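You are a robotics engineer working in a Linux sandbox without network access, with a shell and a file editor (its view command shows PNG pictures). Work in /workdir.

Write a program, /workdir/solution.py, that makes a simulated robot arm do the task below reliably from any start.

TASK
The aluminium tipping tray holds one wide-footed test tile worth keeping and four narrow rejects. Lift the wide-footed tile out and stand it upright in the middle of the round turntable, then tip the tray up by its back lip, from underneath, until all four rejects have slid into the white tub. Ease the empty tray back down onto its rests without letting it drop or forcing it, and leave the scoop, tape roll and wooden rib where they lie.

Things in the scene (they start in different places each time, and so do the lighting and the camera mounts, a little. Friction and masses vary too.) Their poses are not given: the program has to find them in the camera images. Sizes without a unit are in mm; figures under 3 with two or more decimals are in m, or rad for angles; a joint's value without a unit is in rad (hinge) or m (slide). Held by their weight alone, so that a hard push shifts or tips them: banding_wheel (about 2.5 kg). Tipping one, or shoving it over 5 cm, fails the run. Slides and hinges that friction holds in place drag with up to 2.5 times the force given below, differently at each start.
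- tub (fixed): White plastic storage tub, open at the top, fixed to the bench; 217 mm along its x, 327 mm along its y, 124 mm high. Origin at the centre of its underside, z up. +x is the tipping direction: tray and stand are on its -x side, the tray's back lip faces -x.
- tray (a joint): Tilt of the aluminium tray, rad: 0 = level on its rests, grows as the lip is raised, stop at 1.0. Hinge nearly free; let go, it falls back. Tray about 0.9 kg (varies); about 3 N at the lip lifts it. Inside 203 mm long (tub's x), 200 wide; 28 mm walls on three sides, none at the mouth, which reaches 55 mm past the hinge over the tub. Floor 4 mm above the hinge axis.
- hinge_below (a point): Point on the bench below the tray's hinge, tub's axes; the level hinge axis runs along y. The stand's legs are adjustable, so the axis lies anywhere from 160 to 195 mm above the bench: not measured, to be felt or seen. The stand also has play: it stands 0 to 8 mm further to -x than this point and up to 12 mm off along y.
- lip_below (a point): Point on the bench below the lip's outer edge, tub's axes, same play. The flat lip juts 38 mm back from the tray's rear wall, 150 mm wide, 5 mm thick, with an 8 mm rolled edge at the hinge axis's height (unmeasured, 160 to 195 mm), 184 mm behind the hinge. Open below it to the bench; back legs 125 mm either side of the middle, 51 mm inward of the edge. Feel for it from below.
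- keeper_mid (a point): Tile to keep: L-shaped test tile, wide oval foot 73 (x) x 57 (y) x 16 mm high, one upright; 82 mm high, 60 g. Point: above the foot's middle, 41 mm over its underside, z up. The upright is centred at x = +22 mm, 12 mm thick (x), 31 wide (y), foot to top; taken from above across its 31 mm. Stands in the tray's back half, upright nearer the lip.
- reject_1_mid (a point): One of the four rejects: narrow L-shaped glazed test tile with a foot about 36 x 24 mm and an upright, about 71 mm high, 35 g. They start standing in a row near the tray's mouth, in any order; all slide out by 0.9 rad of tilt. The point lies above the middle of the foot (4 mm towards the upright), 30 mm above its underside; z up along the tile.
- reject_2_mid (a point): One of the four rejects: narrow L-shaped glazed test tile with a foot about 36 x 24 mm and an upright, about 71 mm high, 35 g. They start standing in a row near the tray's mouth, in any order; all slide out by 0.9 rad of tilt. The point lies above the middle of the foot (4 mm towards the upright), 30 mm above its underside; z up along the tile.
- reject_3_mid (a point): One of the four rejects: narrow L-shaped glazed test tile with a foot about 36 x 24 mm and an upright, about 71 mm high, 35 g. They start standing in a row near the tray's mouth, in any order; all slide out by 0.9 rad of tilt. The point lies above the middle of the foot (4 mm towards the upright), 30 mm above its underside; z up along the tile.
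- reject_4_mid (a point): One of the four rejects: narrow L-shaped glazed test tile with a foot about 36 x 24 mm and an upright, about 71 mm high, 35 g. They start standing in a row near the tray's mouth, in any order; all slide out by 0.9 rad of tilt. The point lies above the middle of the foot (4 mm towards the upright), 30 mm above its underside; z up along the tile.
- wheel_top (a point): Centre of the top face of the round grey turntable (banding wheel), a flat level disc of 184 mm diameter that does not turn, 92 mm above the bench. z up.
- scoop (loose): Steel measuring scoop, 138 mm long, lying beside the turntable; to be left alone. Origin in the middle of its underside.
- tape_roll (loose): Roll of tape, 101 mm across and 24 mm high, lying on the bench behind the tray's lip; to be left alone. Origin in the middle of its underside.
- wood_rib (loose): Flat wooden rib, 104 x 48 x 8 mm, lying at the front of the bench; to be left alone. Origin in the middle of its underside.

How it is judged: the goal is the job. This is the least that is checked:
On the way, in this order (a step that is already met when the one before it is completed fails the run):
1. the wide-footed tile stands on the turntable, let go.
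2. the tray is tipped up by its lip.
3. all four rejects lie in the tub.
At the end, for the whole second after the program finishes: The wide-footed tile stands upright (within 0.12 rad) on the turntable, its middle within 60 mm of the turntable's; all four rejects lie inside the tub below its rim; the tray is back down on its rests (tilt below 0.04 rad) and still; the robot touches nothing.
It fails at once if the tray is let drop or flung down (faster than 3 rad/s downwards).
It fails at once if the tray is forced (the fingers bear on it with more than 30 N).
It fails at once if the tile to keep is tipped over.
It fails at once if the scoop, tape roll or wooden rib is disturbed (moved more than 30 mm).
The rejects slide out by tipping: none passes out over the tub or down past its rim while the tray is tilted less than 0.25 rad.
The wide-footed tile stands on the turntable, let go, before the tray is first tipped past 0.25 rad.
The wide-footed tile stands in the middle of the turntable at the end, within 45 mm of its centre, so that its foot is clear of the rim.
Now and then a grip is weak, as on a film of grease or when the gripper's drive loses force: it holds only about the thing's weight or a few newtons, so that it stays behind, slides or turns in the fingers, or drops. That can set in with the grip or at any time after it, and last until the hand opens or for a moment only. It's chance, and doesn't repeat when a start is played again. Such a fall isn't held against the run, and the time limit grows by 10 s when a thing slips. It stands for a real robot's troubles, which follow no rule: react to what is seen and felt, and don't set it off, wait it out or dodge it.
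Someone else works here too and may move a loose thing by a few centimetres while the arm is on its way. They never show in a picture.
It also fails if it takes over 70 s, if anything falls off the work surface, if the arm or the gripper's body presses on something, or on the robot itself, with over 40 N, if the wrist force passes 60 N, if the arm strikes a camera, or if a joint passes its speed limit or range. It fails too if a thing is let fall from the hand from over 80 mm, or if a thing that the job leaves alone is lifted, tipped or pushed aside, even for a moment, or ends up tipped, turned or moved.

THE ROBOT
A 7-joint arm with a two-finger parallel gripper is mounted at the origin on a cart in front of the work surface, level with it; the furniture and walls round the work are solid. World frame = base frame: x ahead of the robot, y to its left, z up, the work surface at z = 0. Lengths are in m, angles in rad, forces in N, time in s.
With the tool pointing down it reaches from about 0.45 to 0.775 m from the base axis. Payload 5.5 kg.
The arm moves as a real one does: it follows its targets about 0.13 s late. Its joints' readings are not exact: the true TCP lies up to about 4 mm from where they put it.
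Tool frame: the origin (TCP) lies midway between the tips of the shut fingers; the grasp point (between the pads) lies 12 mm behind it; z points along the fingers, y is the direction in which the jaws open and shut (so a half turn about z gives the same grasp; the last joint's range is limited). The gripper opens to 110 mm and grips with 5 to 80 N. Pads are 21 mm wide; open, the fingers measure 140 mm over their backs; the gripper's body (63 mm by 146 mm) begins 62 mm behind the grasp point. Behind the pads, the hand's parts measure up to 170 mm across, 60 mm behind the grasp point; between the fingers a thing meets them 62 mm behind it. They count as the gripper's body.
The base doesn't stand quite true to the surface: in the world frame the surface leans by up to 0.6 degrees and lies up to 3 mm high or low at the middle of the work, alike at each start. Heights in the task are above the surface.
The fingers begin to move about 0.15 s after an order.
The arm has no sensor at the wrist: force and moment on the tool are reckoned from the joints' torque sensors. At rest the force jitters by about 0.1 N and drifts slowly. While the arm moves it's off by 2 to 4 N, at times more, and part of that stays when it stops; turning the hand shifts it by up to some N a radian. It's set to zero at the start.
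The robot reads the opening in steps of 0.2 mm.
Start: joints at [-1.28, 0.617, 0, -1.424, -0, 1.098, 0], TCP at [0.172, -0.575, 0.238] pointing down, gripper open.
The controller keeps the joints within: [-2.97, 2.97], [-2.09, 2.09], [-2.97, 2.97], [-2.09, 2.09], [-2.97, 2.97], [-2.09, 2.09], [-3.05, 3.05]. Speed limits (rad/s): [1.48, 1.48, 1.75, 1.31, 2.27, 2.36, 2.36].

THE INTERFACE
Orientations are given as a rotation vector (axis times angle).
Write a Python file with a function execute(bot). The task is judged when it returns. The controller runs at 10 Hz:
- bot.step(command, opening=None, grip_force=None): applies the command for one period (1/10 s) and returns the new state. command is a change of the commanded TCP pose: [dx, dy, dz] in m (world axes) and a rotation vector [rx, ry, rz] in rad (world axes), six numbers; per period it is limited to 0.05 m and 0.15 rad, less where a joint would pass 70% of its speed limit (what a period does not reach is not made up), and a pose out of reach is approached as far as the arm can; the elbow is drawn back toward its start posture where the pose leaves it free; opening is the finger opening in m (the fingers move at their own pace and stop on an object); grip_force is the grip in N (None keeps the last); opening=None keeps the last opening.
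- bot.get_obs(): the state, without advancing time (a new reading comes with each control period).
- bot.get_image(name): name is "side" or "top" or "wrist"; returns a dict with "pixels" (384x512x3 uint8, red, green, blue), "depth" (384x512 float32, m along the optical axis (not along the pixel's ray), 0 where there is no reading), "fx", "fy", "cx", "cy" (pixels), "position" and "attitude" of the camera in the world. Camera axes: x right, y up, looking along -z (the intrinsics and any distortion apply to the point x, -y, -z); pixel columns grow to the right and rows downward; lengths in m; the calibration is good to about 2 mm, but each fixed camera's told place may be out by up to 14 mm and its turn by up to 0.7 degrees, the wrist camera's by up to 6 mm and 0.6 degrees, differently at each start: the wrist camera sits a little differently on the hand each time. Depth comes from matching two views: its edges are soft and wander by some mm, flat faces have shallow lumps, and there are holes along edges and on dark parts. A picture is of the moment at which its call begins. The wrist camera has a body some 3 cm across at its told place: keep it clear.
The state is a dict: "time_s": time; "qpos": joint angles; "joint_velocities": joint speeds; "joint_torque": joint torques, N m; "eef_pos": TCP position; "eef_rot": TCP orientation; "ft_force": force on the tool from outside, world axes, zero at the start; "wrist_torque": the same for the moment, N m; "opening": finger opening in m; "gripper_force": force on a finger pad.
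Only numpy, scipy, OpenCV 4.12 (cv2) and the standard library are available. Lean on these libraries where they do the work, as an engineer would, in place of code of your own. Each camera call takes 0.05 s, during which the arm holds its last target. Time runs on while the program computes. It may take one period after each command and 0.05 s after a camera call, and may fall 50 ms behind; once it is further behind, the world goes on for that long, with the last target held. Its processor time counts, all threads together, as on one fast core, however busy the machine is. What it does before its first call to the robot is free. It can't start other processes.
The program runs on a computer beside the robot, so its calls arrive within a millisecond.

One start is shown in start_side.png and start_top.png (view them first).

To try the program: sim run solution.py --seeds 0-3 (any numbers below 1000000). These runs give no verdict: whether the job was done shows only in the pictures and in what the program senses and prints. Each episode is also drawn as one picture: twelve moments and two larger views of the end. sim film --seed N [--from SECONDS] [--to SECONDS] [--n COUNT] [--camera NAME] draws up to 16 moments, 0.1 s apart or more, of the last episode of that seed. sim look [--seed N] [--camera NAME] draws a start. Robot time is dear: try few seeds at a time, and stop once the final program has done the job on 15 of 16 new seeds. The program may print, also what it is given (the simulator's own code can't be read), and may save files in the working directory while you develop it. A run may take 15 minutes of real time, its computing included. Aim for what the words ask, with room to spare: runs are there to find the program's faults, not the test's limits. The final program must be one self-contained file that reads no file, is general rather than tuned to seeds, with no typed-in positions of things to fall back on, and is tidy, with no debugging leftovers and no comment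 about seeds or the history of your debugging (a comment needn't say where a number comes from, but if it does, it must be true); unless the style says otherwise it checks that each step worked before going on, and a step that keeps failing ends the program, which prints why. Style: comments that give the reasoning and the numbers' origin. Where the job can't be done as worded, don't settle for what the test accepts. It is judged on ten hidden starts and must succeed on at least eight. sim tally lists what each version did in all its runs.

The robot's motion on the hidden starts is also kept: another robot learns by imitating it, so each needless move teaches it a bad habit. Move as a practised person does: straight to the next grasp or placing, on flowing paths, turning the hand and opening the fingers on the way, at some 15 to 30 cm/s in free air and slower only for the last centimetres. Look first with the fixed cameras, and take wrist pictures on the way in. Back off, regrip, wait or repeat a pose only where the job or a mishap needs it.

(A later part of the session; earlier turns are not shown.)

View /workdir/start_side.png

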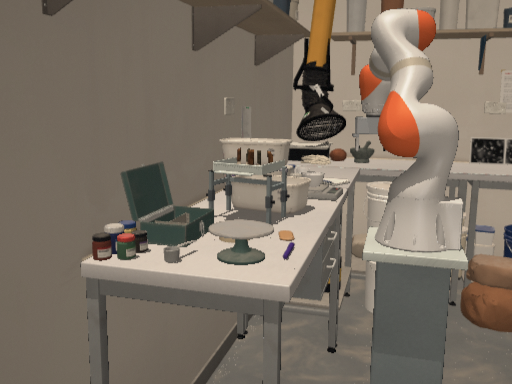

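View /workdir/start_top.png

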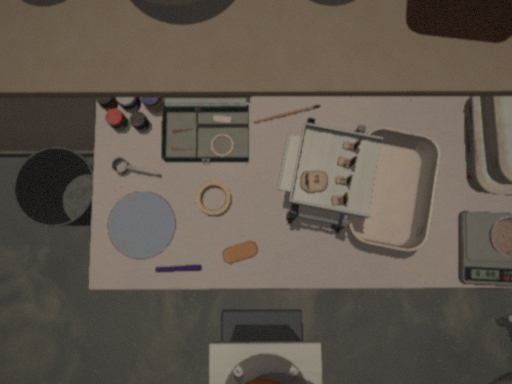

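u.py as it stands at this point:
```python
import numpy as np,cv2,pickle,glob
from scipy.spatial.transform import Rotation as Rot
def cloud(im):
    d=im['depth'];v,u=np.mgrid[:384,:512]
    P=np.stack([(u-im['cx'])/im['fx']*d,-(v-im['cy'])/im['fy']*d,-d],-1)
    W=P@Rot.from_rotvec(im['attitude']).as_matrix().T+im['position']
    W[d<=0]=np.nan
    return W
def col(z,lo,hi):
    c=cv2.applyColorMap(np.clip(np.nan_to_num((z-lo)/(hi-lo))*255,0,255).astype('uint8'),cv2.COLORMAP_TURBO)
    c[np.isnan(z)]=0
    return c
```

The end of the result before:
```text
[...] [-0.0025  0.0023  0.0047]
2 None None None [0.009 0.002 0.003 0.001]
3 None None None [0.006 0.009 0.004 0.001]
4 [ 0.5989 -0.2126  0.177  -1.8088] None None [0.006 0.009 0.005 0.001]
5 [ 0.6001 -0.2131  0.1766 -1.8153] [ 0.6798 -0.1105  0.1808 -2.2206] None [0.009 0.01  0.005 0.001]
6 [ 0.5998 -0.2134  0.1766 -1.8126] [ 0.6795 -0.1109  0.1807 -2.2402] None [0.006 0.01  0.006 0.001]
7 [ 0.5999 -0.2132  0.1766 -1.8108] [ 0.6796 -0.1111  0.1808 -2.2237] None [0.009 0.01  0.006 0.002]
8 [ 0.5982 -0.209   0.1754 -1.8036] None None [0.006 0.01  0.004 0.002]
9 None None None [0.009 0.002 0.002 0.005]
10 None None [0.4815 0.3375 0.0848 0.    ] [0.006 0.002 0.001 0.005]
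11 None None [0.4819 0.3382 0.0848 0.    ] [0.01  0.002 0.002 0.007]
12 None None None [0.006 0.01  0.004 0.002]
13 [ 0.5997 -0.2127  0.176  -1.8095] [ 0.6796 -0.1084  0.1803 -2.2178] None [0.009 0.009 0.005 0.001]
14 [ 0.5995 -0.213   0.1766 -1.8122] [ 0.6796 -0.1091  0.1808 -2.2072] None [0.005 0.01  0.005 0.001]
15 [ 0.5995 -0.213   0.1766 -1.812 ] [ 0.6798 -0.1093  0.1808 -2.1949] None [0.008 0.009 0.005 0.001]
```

```bash
cd /workdir; cat solution.py tail.py > dev.py; sim run dev.py --seeds 0-1
```

```text
seed 0: ran (18.42 s, 0.07 s of it while the program computed)
  peaks (forces smoothed over 0.04 s; joint_speed as a share of its limit): {'wrist_N': 11.75, 'joint_speed': 0.47}
  printed:
      4.5 s  tile [ 0.6797 -0.1105  0.1809 -2.2643] tray [ 0.5991 -0.2126  0.1773 -1.8126] corr [ 0.0024 -0.0055 -0.0048 -0.4727  0.    ] mount [-0.0025  0.0023  0.0046]
      5.0 s  grip 0.026169 19.981327056884766 [ 0.0395 -0.0403]
      5.5 s  hand [-0.0001 -0.0035]
      7.3 s  wheel [0.4797 0.3372 0.0849 0.    ] [0.4767 0.3487 0.0877 0.    ]
      7.3 s  hand [-0.0002 -0.0046]
      7.7 s  wheel [0.4801 0.3374 0.085  0.    ] [0.4797 0.3372 0.0849 0.    ]
      7.7 s  hand [-0.0001 -0.004 ]
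      9.3 s  stands [ 0.4853  0.358   0.0851 -1.8222]
     11.0 s  tray True [ 0.5993 -0.2123  0.1761 -1.811 ]
     11.2 s  tray True [ 0.5996 -0.2129  0.1763 -1.8106]
     14.4 s  (np.float64(0.9238295014801554), np.False_)
     17.0 s  (np.float64(0.00932637084714591), np.False_)
    rec 0.40155
seed 1: ran (17.01 s, 0.06 s of it while the program computed)
  peaks (forces smoothed over 0.04 s; joint_speed as a share of its limit): {'wrist_N': 10.82, 'joint_speed': 0.39}
  printed:
      4.0 s  tile [ 0.4786 -0.0123  0.1882 -1.4515] tray [ 0.5347 -0.1277  0.1846 -1.4683] corr [ 0.0082 -0.0171 -0.0061 -0.0099  0.    ] mount [-0.0016 -0.0038  0.0039]
      4.5 s  grip 0.026169 19.962999522686005 [ 0.0399 -0.0391]
      5.0 s  hand [-0.0001 -0.005 ]
      6.3 s  wheel None [0.475  0.3476 0.0862 0.    ]
      6.3 s  hand [-0.0001 -0.0054]
      6.7 s  wheel [0.4781 0.3387 0.0853 0.    ] [0.475  0.3476 0.0862 0.    ]
      6.7 s  hand [ 0.0001 -0.001 ]
      8.3 s  stands [ 0.4758  0.3605  0.0853 -1.5318]
      9.6 s  tray True [ 0.5371 -0.1275  0.1834 -1.4668]
      9.8 s  tray True [ 0.5368 -0.1286  0.184  -1.4714]
     13.0 s  (np.float64(0.9235894209196951), np.False_)
     15.6 s  (np.float64(0.008261218748011428), np.False_)
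    rec 0.39139
seed 0 drawn, picture: /workdir/pics/film_10_0.png
seed 1 drawn, picture: /workdir/pics/film_10_1.png
2 run
```

View /workdir/pics/film_10_1.png

```bash
cd /workdir; cat > v.py <<'E'
from u import *
import sys
np.set_printoptions(precision=3,suppress=True,linewidth=190)
im,tr=pickle.load(open(f'd/r{sys.argv[1]}.pkl','rb'))
o=[]
for n,i,ob in im:
    c=i['pixels'][:320,:,::-1].copy();cv2.putText(c,'%.1f'%ob['time_s'],(5,25),0,.9,(0,0,255),2);o.append(cv2.resize(c,None,fx=.78,fy=.78))
while len(o)%4:o.append(o[0]*0)
cv2.imwrite('m.png',np.vstack([np.hstack(o[i:i+4]) for i in range(0,len(o),4)]))
if len(sys.argv)>2:
  for c,op,ob in tr:
    if float(sys.argv[2])<=ob['time_s']<=float(sys.argv[3]):print('%.2f'%ob['time_s'],ob['eef_pos'],'v %.2f w %.2f'%(np.linalg.norm(c[:3])*10,np.linalg.norm(c[3:])*10),ob['ft_force'].round(1),'%.4f %.1f'%(ob['opening'],ob['gripper_force']))
E
python3 v.py 0.39139 0 20
```

View /workdir/m.png

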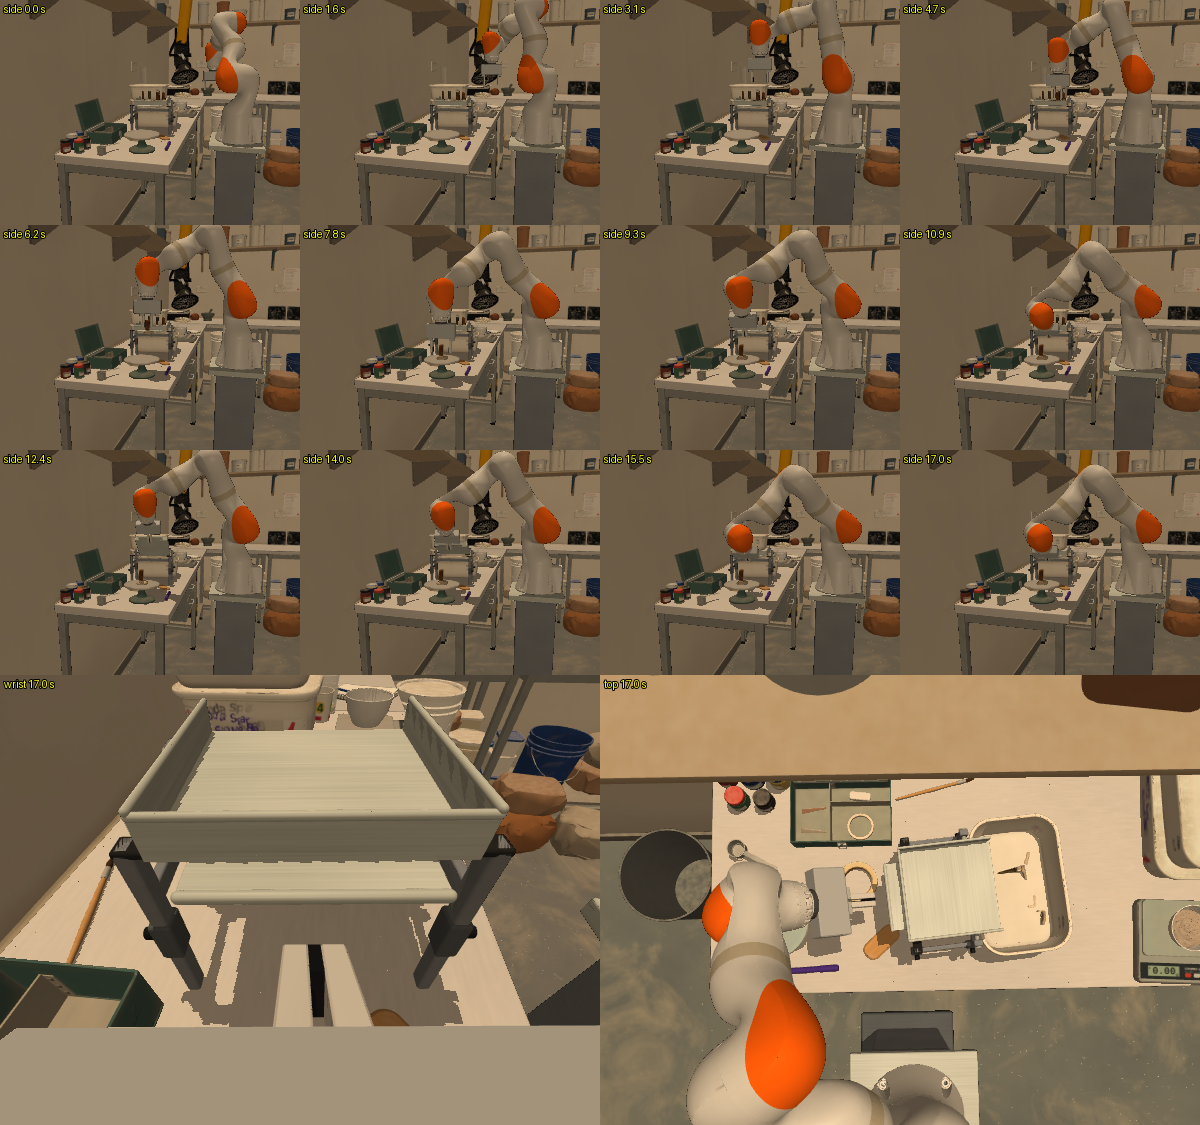

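```text
0.26 [ 0.172 -0.575  0.238] v 0.03 w 0.02 [-0.7 -0.1 -0.1] 0.1105 0.0
0.36 [ 0.173 -0.572  0.238] v 0.09 w 0.02 [-0.3 -0.7 -1.2] 0.1014 0.0
0.46 [ 0.177 -0.565  0.239] v 0.15 w 0.04 [-1.2 -1.2 -0.3] 0.0829 0.0
0.56 [ 0.183 -0.553  0.242] v 0.21 w 0.05 [-0.9 -2.6 -0.8] 0.0803 0.0
0.66 [ 0.192 -0.536  0.245] v 0.26 w 0.06 [ 0.2 -0.6 -0.6] 0.0800 0.0
0.76 [ 0.203 -0.515  0.25 ] v 0.28 w 0.07 [-1.  -0.5 -2.2] 0.0800 0.0
0.86 [ 0.216 -0.491  0.255] v 0.28 w 0.07 [-1.7 -0.5 -0.2] 0.0800 0.0
0.96 [ 0.228 -0.467  0.26 ] v 0.28 w 0.07 [-0.8 -0.5 -1.4] 0.0800 0.0
1.06 [ 0.241 -0.443  0.265] v 0.28 w 0.07 [-0.5 -1.3 -0.8] 0.0800 0.0
1.16 [ 0.253 -0.419  0.27 ] v 0.28 w 0.07 [-0.2 -0.7 -0.2] 0.0800 0.0
1.26 [ 0.266 -0.394  0.275] v 0.28 w 0.07 [ 0.2 -0.4 -0.3] 0.0800 0.0
1.36 [ 0.278 -0.37   0.28 ] v 0.28 w 0.07 [-1.6 -0.2  0.4] 0.0800 0.0
1.46 [ 0.29  -0.346  0.285] v 0.28 w 0.07 [-1.8 -0.1 -0.8] 0.0800 0.0
1.56 [ 0.303 -0.322  0.29 ] v 0.28 w 0.07 [0.5 0.4 0.1] 0.0800 0.0
1.66 [ 0.315 -0.297  0.294] v 0.28 w 0.07 [-0.5 -0.8 -1.2] 0.0800 0.0
1.76 [ 0.328 -0.273  0.299] v 0.28 w 0.07 [-1.2 -1.3 -0.3] 0.0800 0.0
1.86 [ 0.34  -0.249  0.304] v 0.28 w 0.07 [-1.8 -0.4 -0. ] 0.0800 0.0
1.96 [ 0.353 -0.225  0.309] v 0.28 w 0.07 [-0.9  0.1  0.1] 0.0800 0.0
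2.06 [ 0.365 -0.201  0.314] v 0.28 w 0.07 [-1.1 -1.6 -1.9] 0.0800 0.0
2.16 [ 0.378 -0.176  0.319] v 0.28 w 0.07 [-2.1 -0.3 -1.6] 0.0800 0.0
2.26 [ 0.39  -0.152  0.324] v 0.28 w 0.07 [ 0.   0.9 -1.1] 0.0800 0.0
2.36 [ 0.403 -0.128  0.329] v 0.28 w 0.07 [-0.3 -0.6 -0.8] 0.0800 0.0
2.46 [ 0.415 -0.104  0.334] v 0.28 w 0.07 [-1.9 -1.6 -1.6] 0.0800 0.0
2.56 [ 0.427 -0.08   0.339] v 0.26 w 0.06 [-0.2  0.3  0. ] 0.0800 0.0
2.71 [ 0.441 -0.053  0.344] v 0.20 w 0.05 [-1.9 -0.6 -0.4] 0.0800 0.0
2.81 [ 0.449 -0.038  0.346] v 0.16 w 0.04 [-0.2 -0.   1. ] 0.0800 0.0
2.91 [ 0.456 -0.023  0.345] v 0.14 w 0.03 [-1.6  0.1  1.1] 0.0800 0.0
3.06 [ 0.464 -0.01   0.338] v 0.17 w 0.31 [-1.9  2.3  4.5] 0.0800 0.0
3.16 [ 0.471 -0.01   0.326] v 0.18 w 0.13 [ 0.7 -0.5  2. ] 0.0800 0.0
3.26 [ 0.475 -0.01   0.31 ] v 0.17 w 0.05 [0.6 0.3 0.8] 0.0800 0.0
3.41 [ 0.478 -0.011  0.291] v 0.01 w 0.21 [-1.1  0.9  0.4] 0.0800 0.0
3.51 [ 0.478 -0.011  0.288] v 0.16 w 0.08 [0.1 2.1 3.5] 0.0800 0.0
3.61 [ 0.479 -0.012  0.276] v 0.12 w 0.03 [0.3 0.9 0.3] 0.0800 0.0
3.71 [ 0.479 -0.012  0.264] v 0.10 w 0.01 [ 0.   1.2 -0.7] 0.0800 0.0
3.81 [ 0.479 -0.012  0.254] v 0.10 w 0.01 [-1.4  2.1  0. ] 0.0800 0.0
3.91 [ 0.479 -0.012  0.244] v 0.08 w 0.00 [-0.5  0.6  2.2] 0.0800 0.0
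4.01 [ 0.479 -0.012  0.236] v 0.03 w 0.00 [-1.3  0.6 -0.1] 0.0800 0.0
4.11 [ 0.479 -0.012  0.231] v 0.00 w 0.00 [ 0.   1.9 -1.4] 0.0800 0.0
4.21 [ 0.479 -0.012  0.23 ] v 0.00 w 0.00 [-0.3  1.  -0.3] 0.0708 0.0
4.31 [ 0.479 -0.012  0.23 ] v 0.00 w 0.00 [-0.5  1.2 -0. ] 0.0344 0.0
4.41 [ 0.479 -0.012  0.23 ] v 0.00 w 0.00 [-1.1  1.4  2.1] 0.0262 20.0
4.51 [ 0.479 -0.012  0.23 ] v 0.00 w 0.00 [-1.1  1.4  2. ] 0.0262 20.0
4.66 [ 0.479 -0.012  0.231] v 0.03 w 0.00 [-1.5  1.1 -2.2] 0.0262 19.9
4.76 [ 0.478 -0.012  0.233] v 0.09 w 0.00 [-1.   1.3 -2.6] 0.0262 19.9
4.86 [ 0.478 -0.012  0.241] v 0.15 w 0.00 [ 0.6 -0.5 -3. ] 0.0262 19.9
4.96 [ 0.479 -0.012  0.255] v 0.18 w 0.00 [ 0.1 -1.2 -4. ] 0.0262 19.9
5.11 [ 0.479 -0.009  0.275] v 0.15 w 0.00 [-0.4 -0.7 -1.6] 0.0262 19.9
5.21 [ 0.479 -0.002  0.285] v 0.16 w 0.01 [ 0.7 -1.4  0. ] 0.0262 19.9
5.31 [0.478 0.011 0.292] v 0.20 w 0.01 [-0.1 -1.4  0.9] 0.0262 19.9
5.41 [0.478 0.03  0.294] v 0.26 w 0.01 [-0.7 -3.5  1. ] 0.0262 19.9
5.51 [0.478 0.055 0.294] v 0.28 w 0.01 [-0.5 -1.3  0.1] 0.0262 19.9
5.61 [0.478 0.082 0.291] v 0.28 w 0.01 [-0.9 -0.5 -0.8] 0.0262 19.9
5.71 [0.477 0.109 0.286] v 0.28 w 0.01 [-0.  -1.8 -0.6] 0.0262 19.9
5.81 [0.477 0.136 0.28 ] v 0.28 w 0.01 [-0.7 -1.8 -0.8] 0.0262 19.9
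5.91 [0.476 0.163 0.272] v 0.28 w 0.01 [-0.2  0.8  0.6] 0.0262 19.9
6.01 [0.476 0.189 0.262] v 0.28 w 0.01 [-0.3 -0.8 -0.3] 0.0262 19.9
6.11 [0.476 0.215 0.251] v 0.28 w 0.01 [-1.3 -0.5 -1.5] 0.0262 19.9
6.21 [0.475 0.24  0.239] v 0.28 w 0.01 [-1.4 -0.5  0.5] 0.0262 19.9
6.31 [0.475 0.265 0.228] v 0.28 w 0.01 [-0.8 -1.2 -0.6] 0.0262 19.9
6.46 [0.474 0.295 0.213] v 0.28 w 0.01 [ 0.4 -3.9  0.3] 0.0262 19.9
6.56 [0.474 0.316 0.203] v 0.25 w 0.01 [ 0.6  1.3 -0.7] 0.0262 19.9
6.66 [0.474 0.338 0.192] v 0.20 w 0.01 [-1.   1.5  1.1] 0.0262 19.9
6.81 [0.473 0.357 0.177] v 0.17 w 0.00 [0.7 1.8 3.5] 0.0262 19.9
6.91 [0.474 0.361 0.164] v 0.14 w 0.00 [-0.2  0.7  0. ] 0.0262 19.9
7.01 [0.475 0.362 0.15 ] v 0.09 w 0.00 [0.3 0.1 0.2] 0.0262 19.9
7.11 [0.475 0.361 0.14 ] v 0.04 w 0.00 [-1.5  0.1 -0.6] 0.0262 19.9
7.21 [0.476 0.361 0.135] v 0.04 w 0.00 [-1.6 -0.5  0.8] 0.0262 19.9
7.31 [0.476 0.361 0.13 ] v 0.02 w 0.00 [-1.7  0.2  0.9] 0.0262 19.9
7.41 [0.476 0.361 0.128] v 0.00 w 0.00 [-1.2 -0.4  1.2] 0.0262 19.9
7.51 [0.476 0.361 0.128] v 0.00 w 0.00 [-2.   0.   1.8] 0.0353 0.0
7.61 [0.476 0.361 0.127] v 0.00 w 0.00 [-2.   0.1  1.9] 0.0692 0.0
7.71 [0.476 0.361 0.127] v 0.00 w 0.00 [-1.8  0.1  1.9] 0.0787 0.0
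7.81 [0.476 0.361 0.127] v 0.00 w 0.00 [-1.8  0.1  2. ] 0.0798 0.0
7.91 [0.476 0.361 0.127] v 0.00 w 0.00 [-1.8  0.   2. ] 0.0800 0.0
8.01 [0.476 0.361 0.128] v 0.03 w 0.00 [-1.4  0.1  1. ] 0.0800 0.0
8.11 [0.476 0.361 0.131] v 0.09 w 0.00 [-0.9  0.2 -0.8] 0.0800 0.0
8.21 [0.476 0.361 0.138] v 0.15 w 0.00 [-0.3  1.3 -2.8] 0.0800 0.0
8.31 [0.476 0.36  0.152] v 0.19 w 0.03 [-0.3 -0.7 -3. ] 0.0800 0.0
8.46 [0.476 0.359 0.172] v 0.14 w 0.21 [-1.5  1.4 -2.2] 0.0800 0.0
8.56 [0.477 0.355 0.182] v 0.12 w 0.40 [-1.1  1.8  0.7] 0.0800 0.0
8.66 [0.478 0.346 0.189] v 0.15 w 0.61 [-0.7  2.4  0.9] 0.0800 0.0
8.76 [0.48  0.331 0.191] v 0.20 w 0.78 [-1.1  3.5  0.4] 0.0800 0.0
8.86 [0.482 0.313 0.191] v 0.21 w 0.83 [-0.9  3.2  3.3] 0.0708 0.0
8.96 [0.485 0.293 0.191] v 0.21 w 0.83 [-2.1  4.3  0.3] 0.0344 0.0
9.06 [0.488 0.272 0.19 ] v 0.21 w 0.83 [0.2 4.2 2.7] 0.0051 0.0
9.16 [0.491 0.252 0.19 ] v 0.21 w 0.83 [-0.2  3.3  3.2] 0.0005 0.0
9.26 [0.493 0.231 0.189] v 0.21 w 0.83 [-2.1  5.8  2. ] 0.0005 0.0
9.36 [0.496 0.21  0.189] v 0.21 w 0.83 [-1.2  4.   2.8] 0.0005 0.0
9.46 [0.499 0.19  0.189] v 0.21 w 0.83 [-0.3  6.2  2.8] 0.0005 0.0
9.56 [0.502 0.169 0.188] v 0.21 w 0.83 [-0.8  6.2  3. ] 0.0005 0.0
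9.71 [0.505 0.145 0.188] v 0.19 w 0.72 [-1.5  9.7  3.9] 0.0005 0.0
9.81 [0.509 0.129 0.186] v 0.19 w 0.49 [-2.1  8.   3.6] 0.0005 0.0
9.96 [0.512 0.108 0.182] v 0.17 w 0.25 [-1.4  7.7  2. ] 0.0005 0.0
10.06 [0.514 0.095 0.177] v 0.14 w 0.10 [-0.4  8.3  3.2] 0.0005 0.0
10.16 [0.516 0.082 0.172] v 0.11 w 0.02 [-0.4  6.1  3.4] 0.0005 0.0
10.26 [0.517 0.072 0.166] v 0.10 w 0.00 [-1.2  7.2  3.1] 0.0005 0.0
10.36 [0.518 0.063 0.161] v 0.10 w 0.00 [-0.5  7.5  3. ] 0.0005 0.0
10.46 [0.519 0.054 0.156] v 0.08 w 0.00 [0.2 8.3 3.9] 0.0005 0.0
10.56 [0.519 0.047 0.152] v 0.03 w 0.00 [-1.2  7.4  2.2] 0.0005 0.0
10.66 [0.52  0.044 0.15 ] v 0.02 w 0.00 [-0.5  6.8  1.7] 0.0005 0.0
10.76 [0.52  0.043 0.151] v 0.04 w 0.00 [-0.4  6.7  1.2] 0.0005 0.0
10.86 [0.52  0.043 0.154] v 0.04 w 0.03 [0.6 8.  1.8] 0.0005 0.0
10.96 [0.52  0.043 0.158] v 0.04 w 0.07 [-0.6  6.8  0.3] 0.0005 0.0
11.06 [0.52  0.044 0.162] v 0.06 w 0.16 [-0.1  8.  -0. ] 0.0005 0.0
11.16 [0.52  0.044 0.167] v 0.09 w 0.30 [-0.8  6.7 -4. ] 0.0005 1.9
11.26 [0.52  0.044 0.175] v 0.09 w 0.31 [-3.2 10.9 -3.8] 0.0004 3.2
11.36 [0.52  0.044 0.184] v 0.09 w 0.31 [-3.2 15.8 -3.1] 0.0004 4.2
11.46 [0.52  0.043 0.193] v 0.09 w 0.31 [-3.2 15.6 -0.3] 0.0004 4.1
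11.56 [0.52  0.042 0.202] v 0.09 w 0.31 [-2.9 16.4 -1. ] 0.0004 3.9
11.66 [0.52  0.04  0.211] v 0.09 w 0.31 [-2.2 13.8 -0.8] 0.0005 3.7
11.76 [0.52  0.038 0.22 ] v 0.09 w 0.31 [-1.1 15.  -1.8] 0.0005 3.4
11.86 [0.521 0.036 0.229] v 0.09 w 0.31 [-1.  12.1  0.1] 0.0005 3.2
11.96 [0.521 0.032 0.238] v 0.09 w 0.31 [-0.6 13.   1.2] 0.0005 3.0
12.06 [0.521 0.029 0.246] v 0.09 w 0.31 [-1.4 11.7  1.9] 0.0005 2.8
12.16 [0.522 0.025 0.254] v 0.09 w 0.32 [ 0.2 10.6 -0. ] 0.0005 2.0
12.26 [0.522 0.02  0.262] v 0.09 w 0.32 [-1.4  8.4  0.6] 0.0005 2.1
12.36 [0.523 0.015 0.27 ] v 0.09 w 0.32 [-1.3  8.9  0.4] 0.0005 2.1
12.46 [0.523 0.01  0.278] v 0.09 w 0.32 [-1.1 10.5  3.2] 0.0005 2.1
12.56 [0.524 0.004 0.285] v 0.09 w 0.32 [-0.7  8.6  1.8] 0.0005 1.8
12.66 [ 0.524 -0.002  0.292] v 0.09 w 0.32 [-1.9 10.   2.9] 0.0005 1.8
12.76 [ 0.525 -0.008  0.298] v 0.07 w 0.23 [-3.3  7.5  3.2] 0.0005 1.6
12.86 [ 0.525 -0.013  0.303] v 0.02 w 0.08 [-0.3  7.   2.6] 0.0005 1.5
12.96 [ 0.526 -0.015  0.305] v 0.00 w 0.00 [0.4 7.  2.1] 0.0005 1.4
13.11 [ 0.526 -0.016  0.305] v 0.02 w 0.08 [0.3 4.3 2. ] 0.0005 0.8
13.21 [ 0.525 -0.014  0.304] v 0.07 w 0.24 [-1.1  2.8  4.8] 0.0005 0.7
13.31 [ 0.525 -0.01   0.299] v 0.11 w 0.39 [-0.6  2.5  3.4] 0.0005 0.6
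13.41 [ 0.524 -0.003  0.292] v 0.12 w 0.41 [-1.4  2.3  2.7] 0.0005 0.7
13.51 [0.523 0.005 0.284] v 0.12 w 0.41 [-0.5  3.9  3.3] 0.0005 0.7
13.61 [0.523 0.012 0.274] v 0.12 w 0.41 [-1.4  4.3  1.3] 0.0005 0.8
13.71 [0.522 0.019 0.264] v 0.12 w 0.41 [-0.9  5.7  1.4] 0.0005 0.9
13.81 [0.522 0.024 0.254] v 0.12 w 0.41 [0.  4.6 2. ] 0.0005 0.9
13.91 [0.521 0.029 0.243] v 0.12 w 0.41 [-1.9  4.6  0.5] 0.0005 1.0
14.01 [0.521 0.034 0.232] v 0.12 w 0.41 [-0.   4.7  1.8] 0.0005 1.0
14.11 [0.52  0.037 0.221] v 0.12 w 0.41 [-0.4  4.6  1.4] 0.0005 1.0
14.21 [0.52  0.04  0.209] v 0.12 w 0.40 [0.3 6.5 0.9] 0.0005 1.1
14.31 [0.52  0.042 0.198] v 0.12 w 0.40 [-1.7  5.6  1.1] 0.0005 1.1
14.41 [0.52  0.043 0.186] v 0.09 w 0.32 [-1.   7.2  0.9] 0.0005 1.1
14.51 [0.52  0.044 0.177] v 0.05 w 0.16 [-0.4  6.9 -1.2] 0.0005 1.2
14.61 [0.52  0.044 0.171] v 0.03 w 0.09 [ 0.1  7.2 -0.3] 0.0005 1.2
14.71 [0.52  0.044 0.167] v 0.03 w 0.08 [-0.4  6.9  1.6] 0.0005 1.2
14.81 [0.52  0.044 0.164] v 0.03 w 0.08 [-1.1  6.4  1.1] 0.0005 1.1
14.91 [0.52  0.044 0.161] v 0.06 w 0.07 [-2.5  8.2  4.8] 0.0005 0.0
15.01 [0.52  0.044 0.156] v 0.04 w 0.00 [-1.   4.4  3.2] 0.0005 0.0
15.11 [0.519 0.046 0.152] v 0.09 w 0.00 [-1.4  2.1  2.9] 0.0005 0.0
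15.21 [0.519 0.052 0.155] v 0.14 w 0.00 [-0.8  4.   0.1] 0.0005 0.0
15.31 [0.518 0.063 0.162] v 0.14 w 0.00 [-1.5  5.4  0.8] 0.0005 0.0
15.41 [0.517 0.074 0.168] v 0.09 w 0.00 [-0.9  7.1  2.4] 0.0005 0.0
15.51 [0.516 0.083 0.173] v 0.03 w 0.00 [-0.6  5.8  1.6] 0.0005 0.0
15.61 [0.515 0.086 0.176] v 0.00 w 0.00 [-1.7  5.6  1. ] 0.0005 0.0
```

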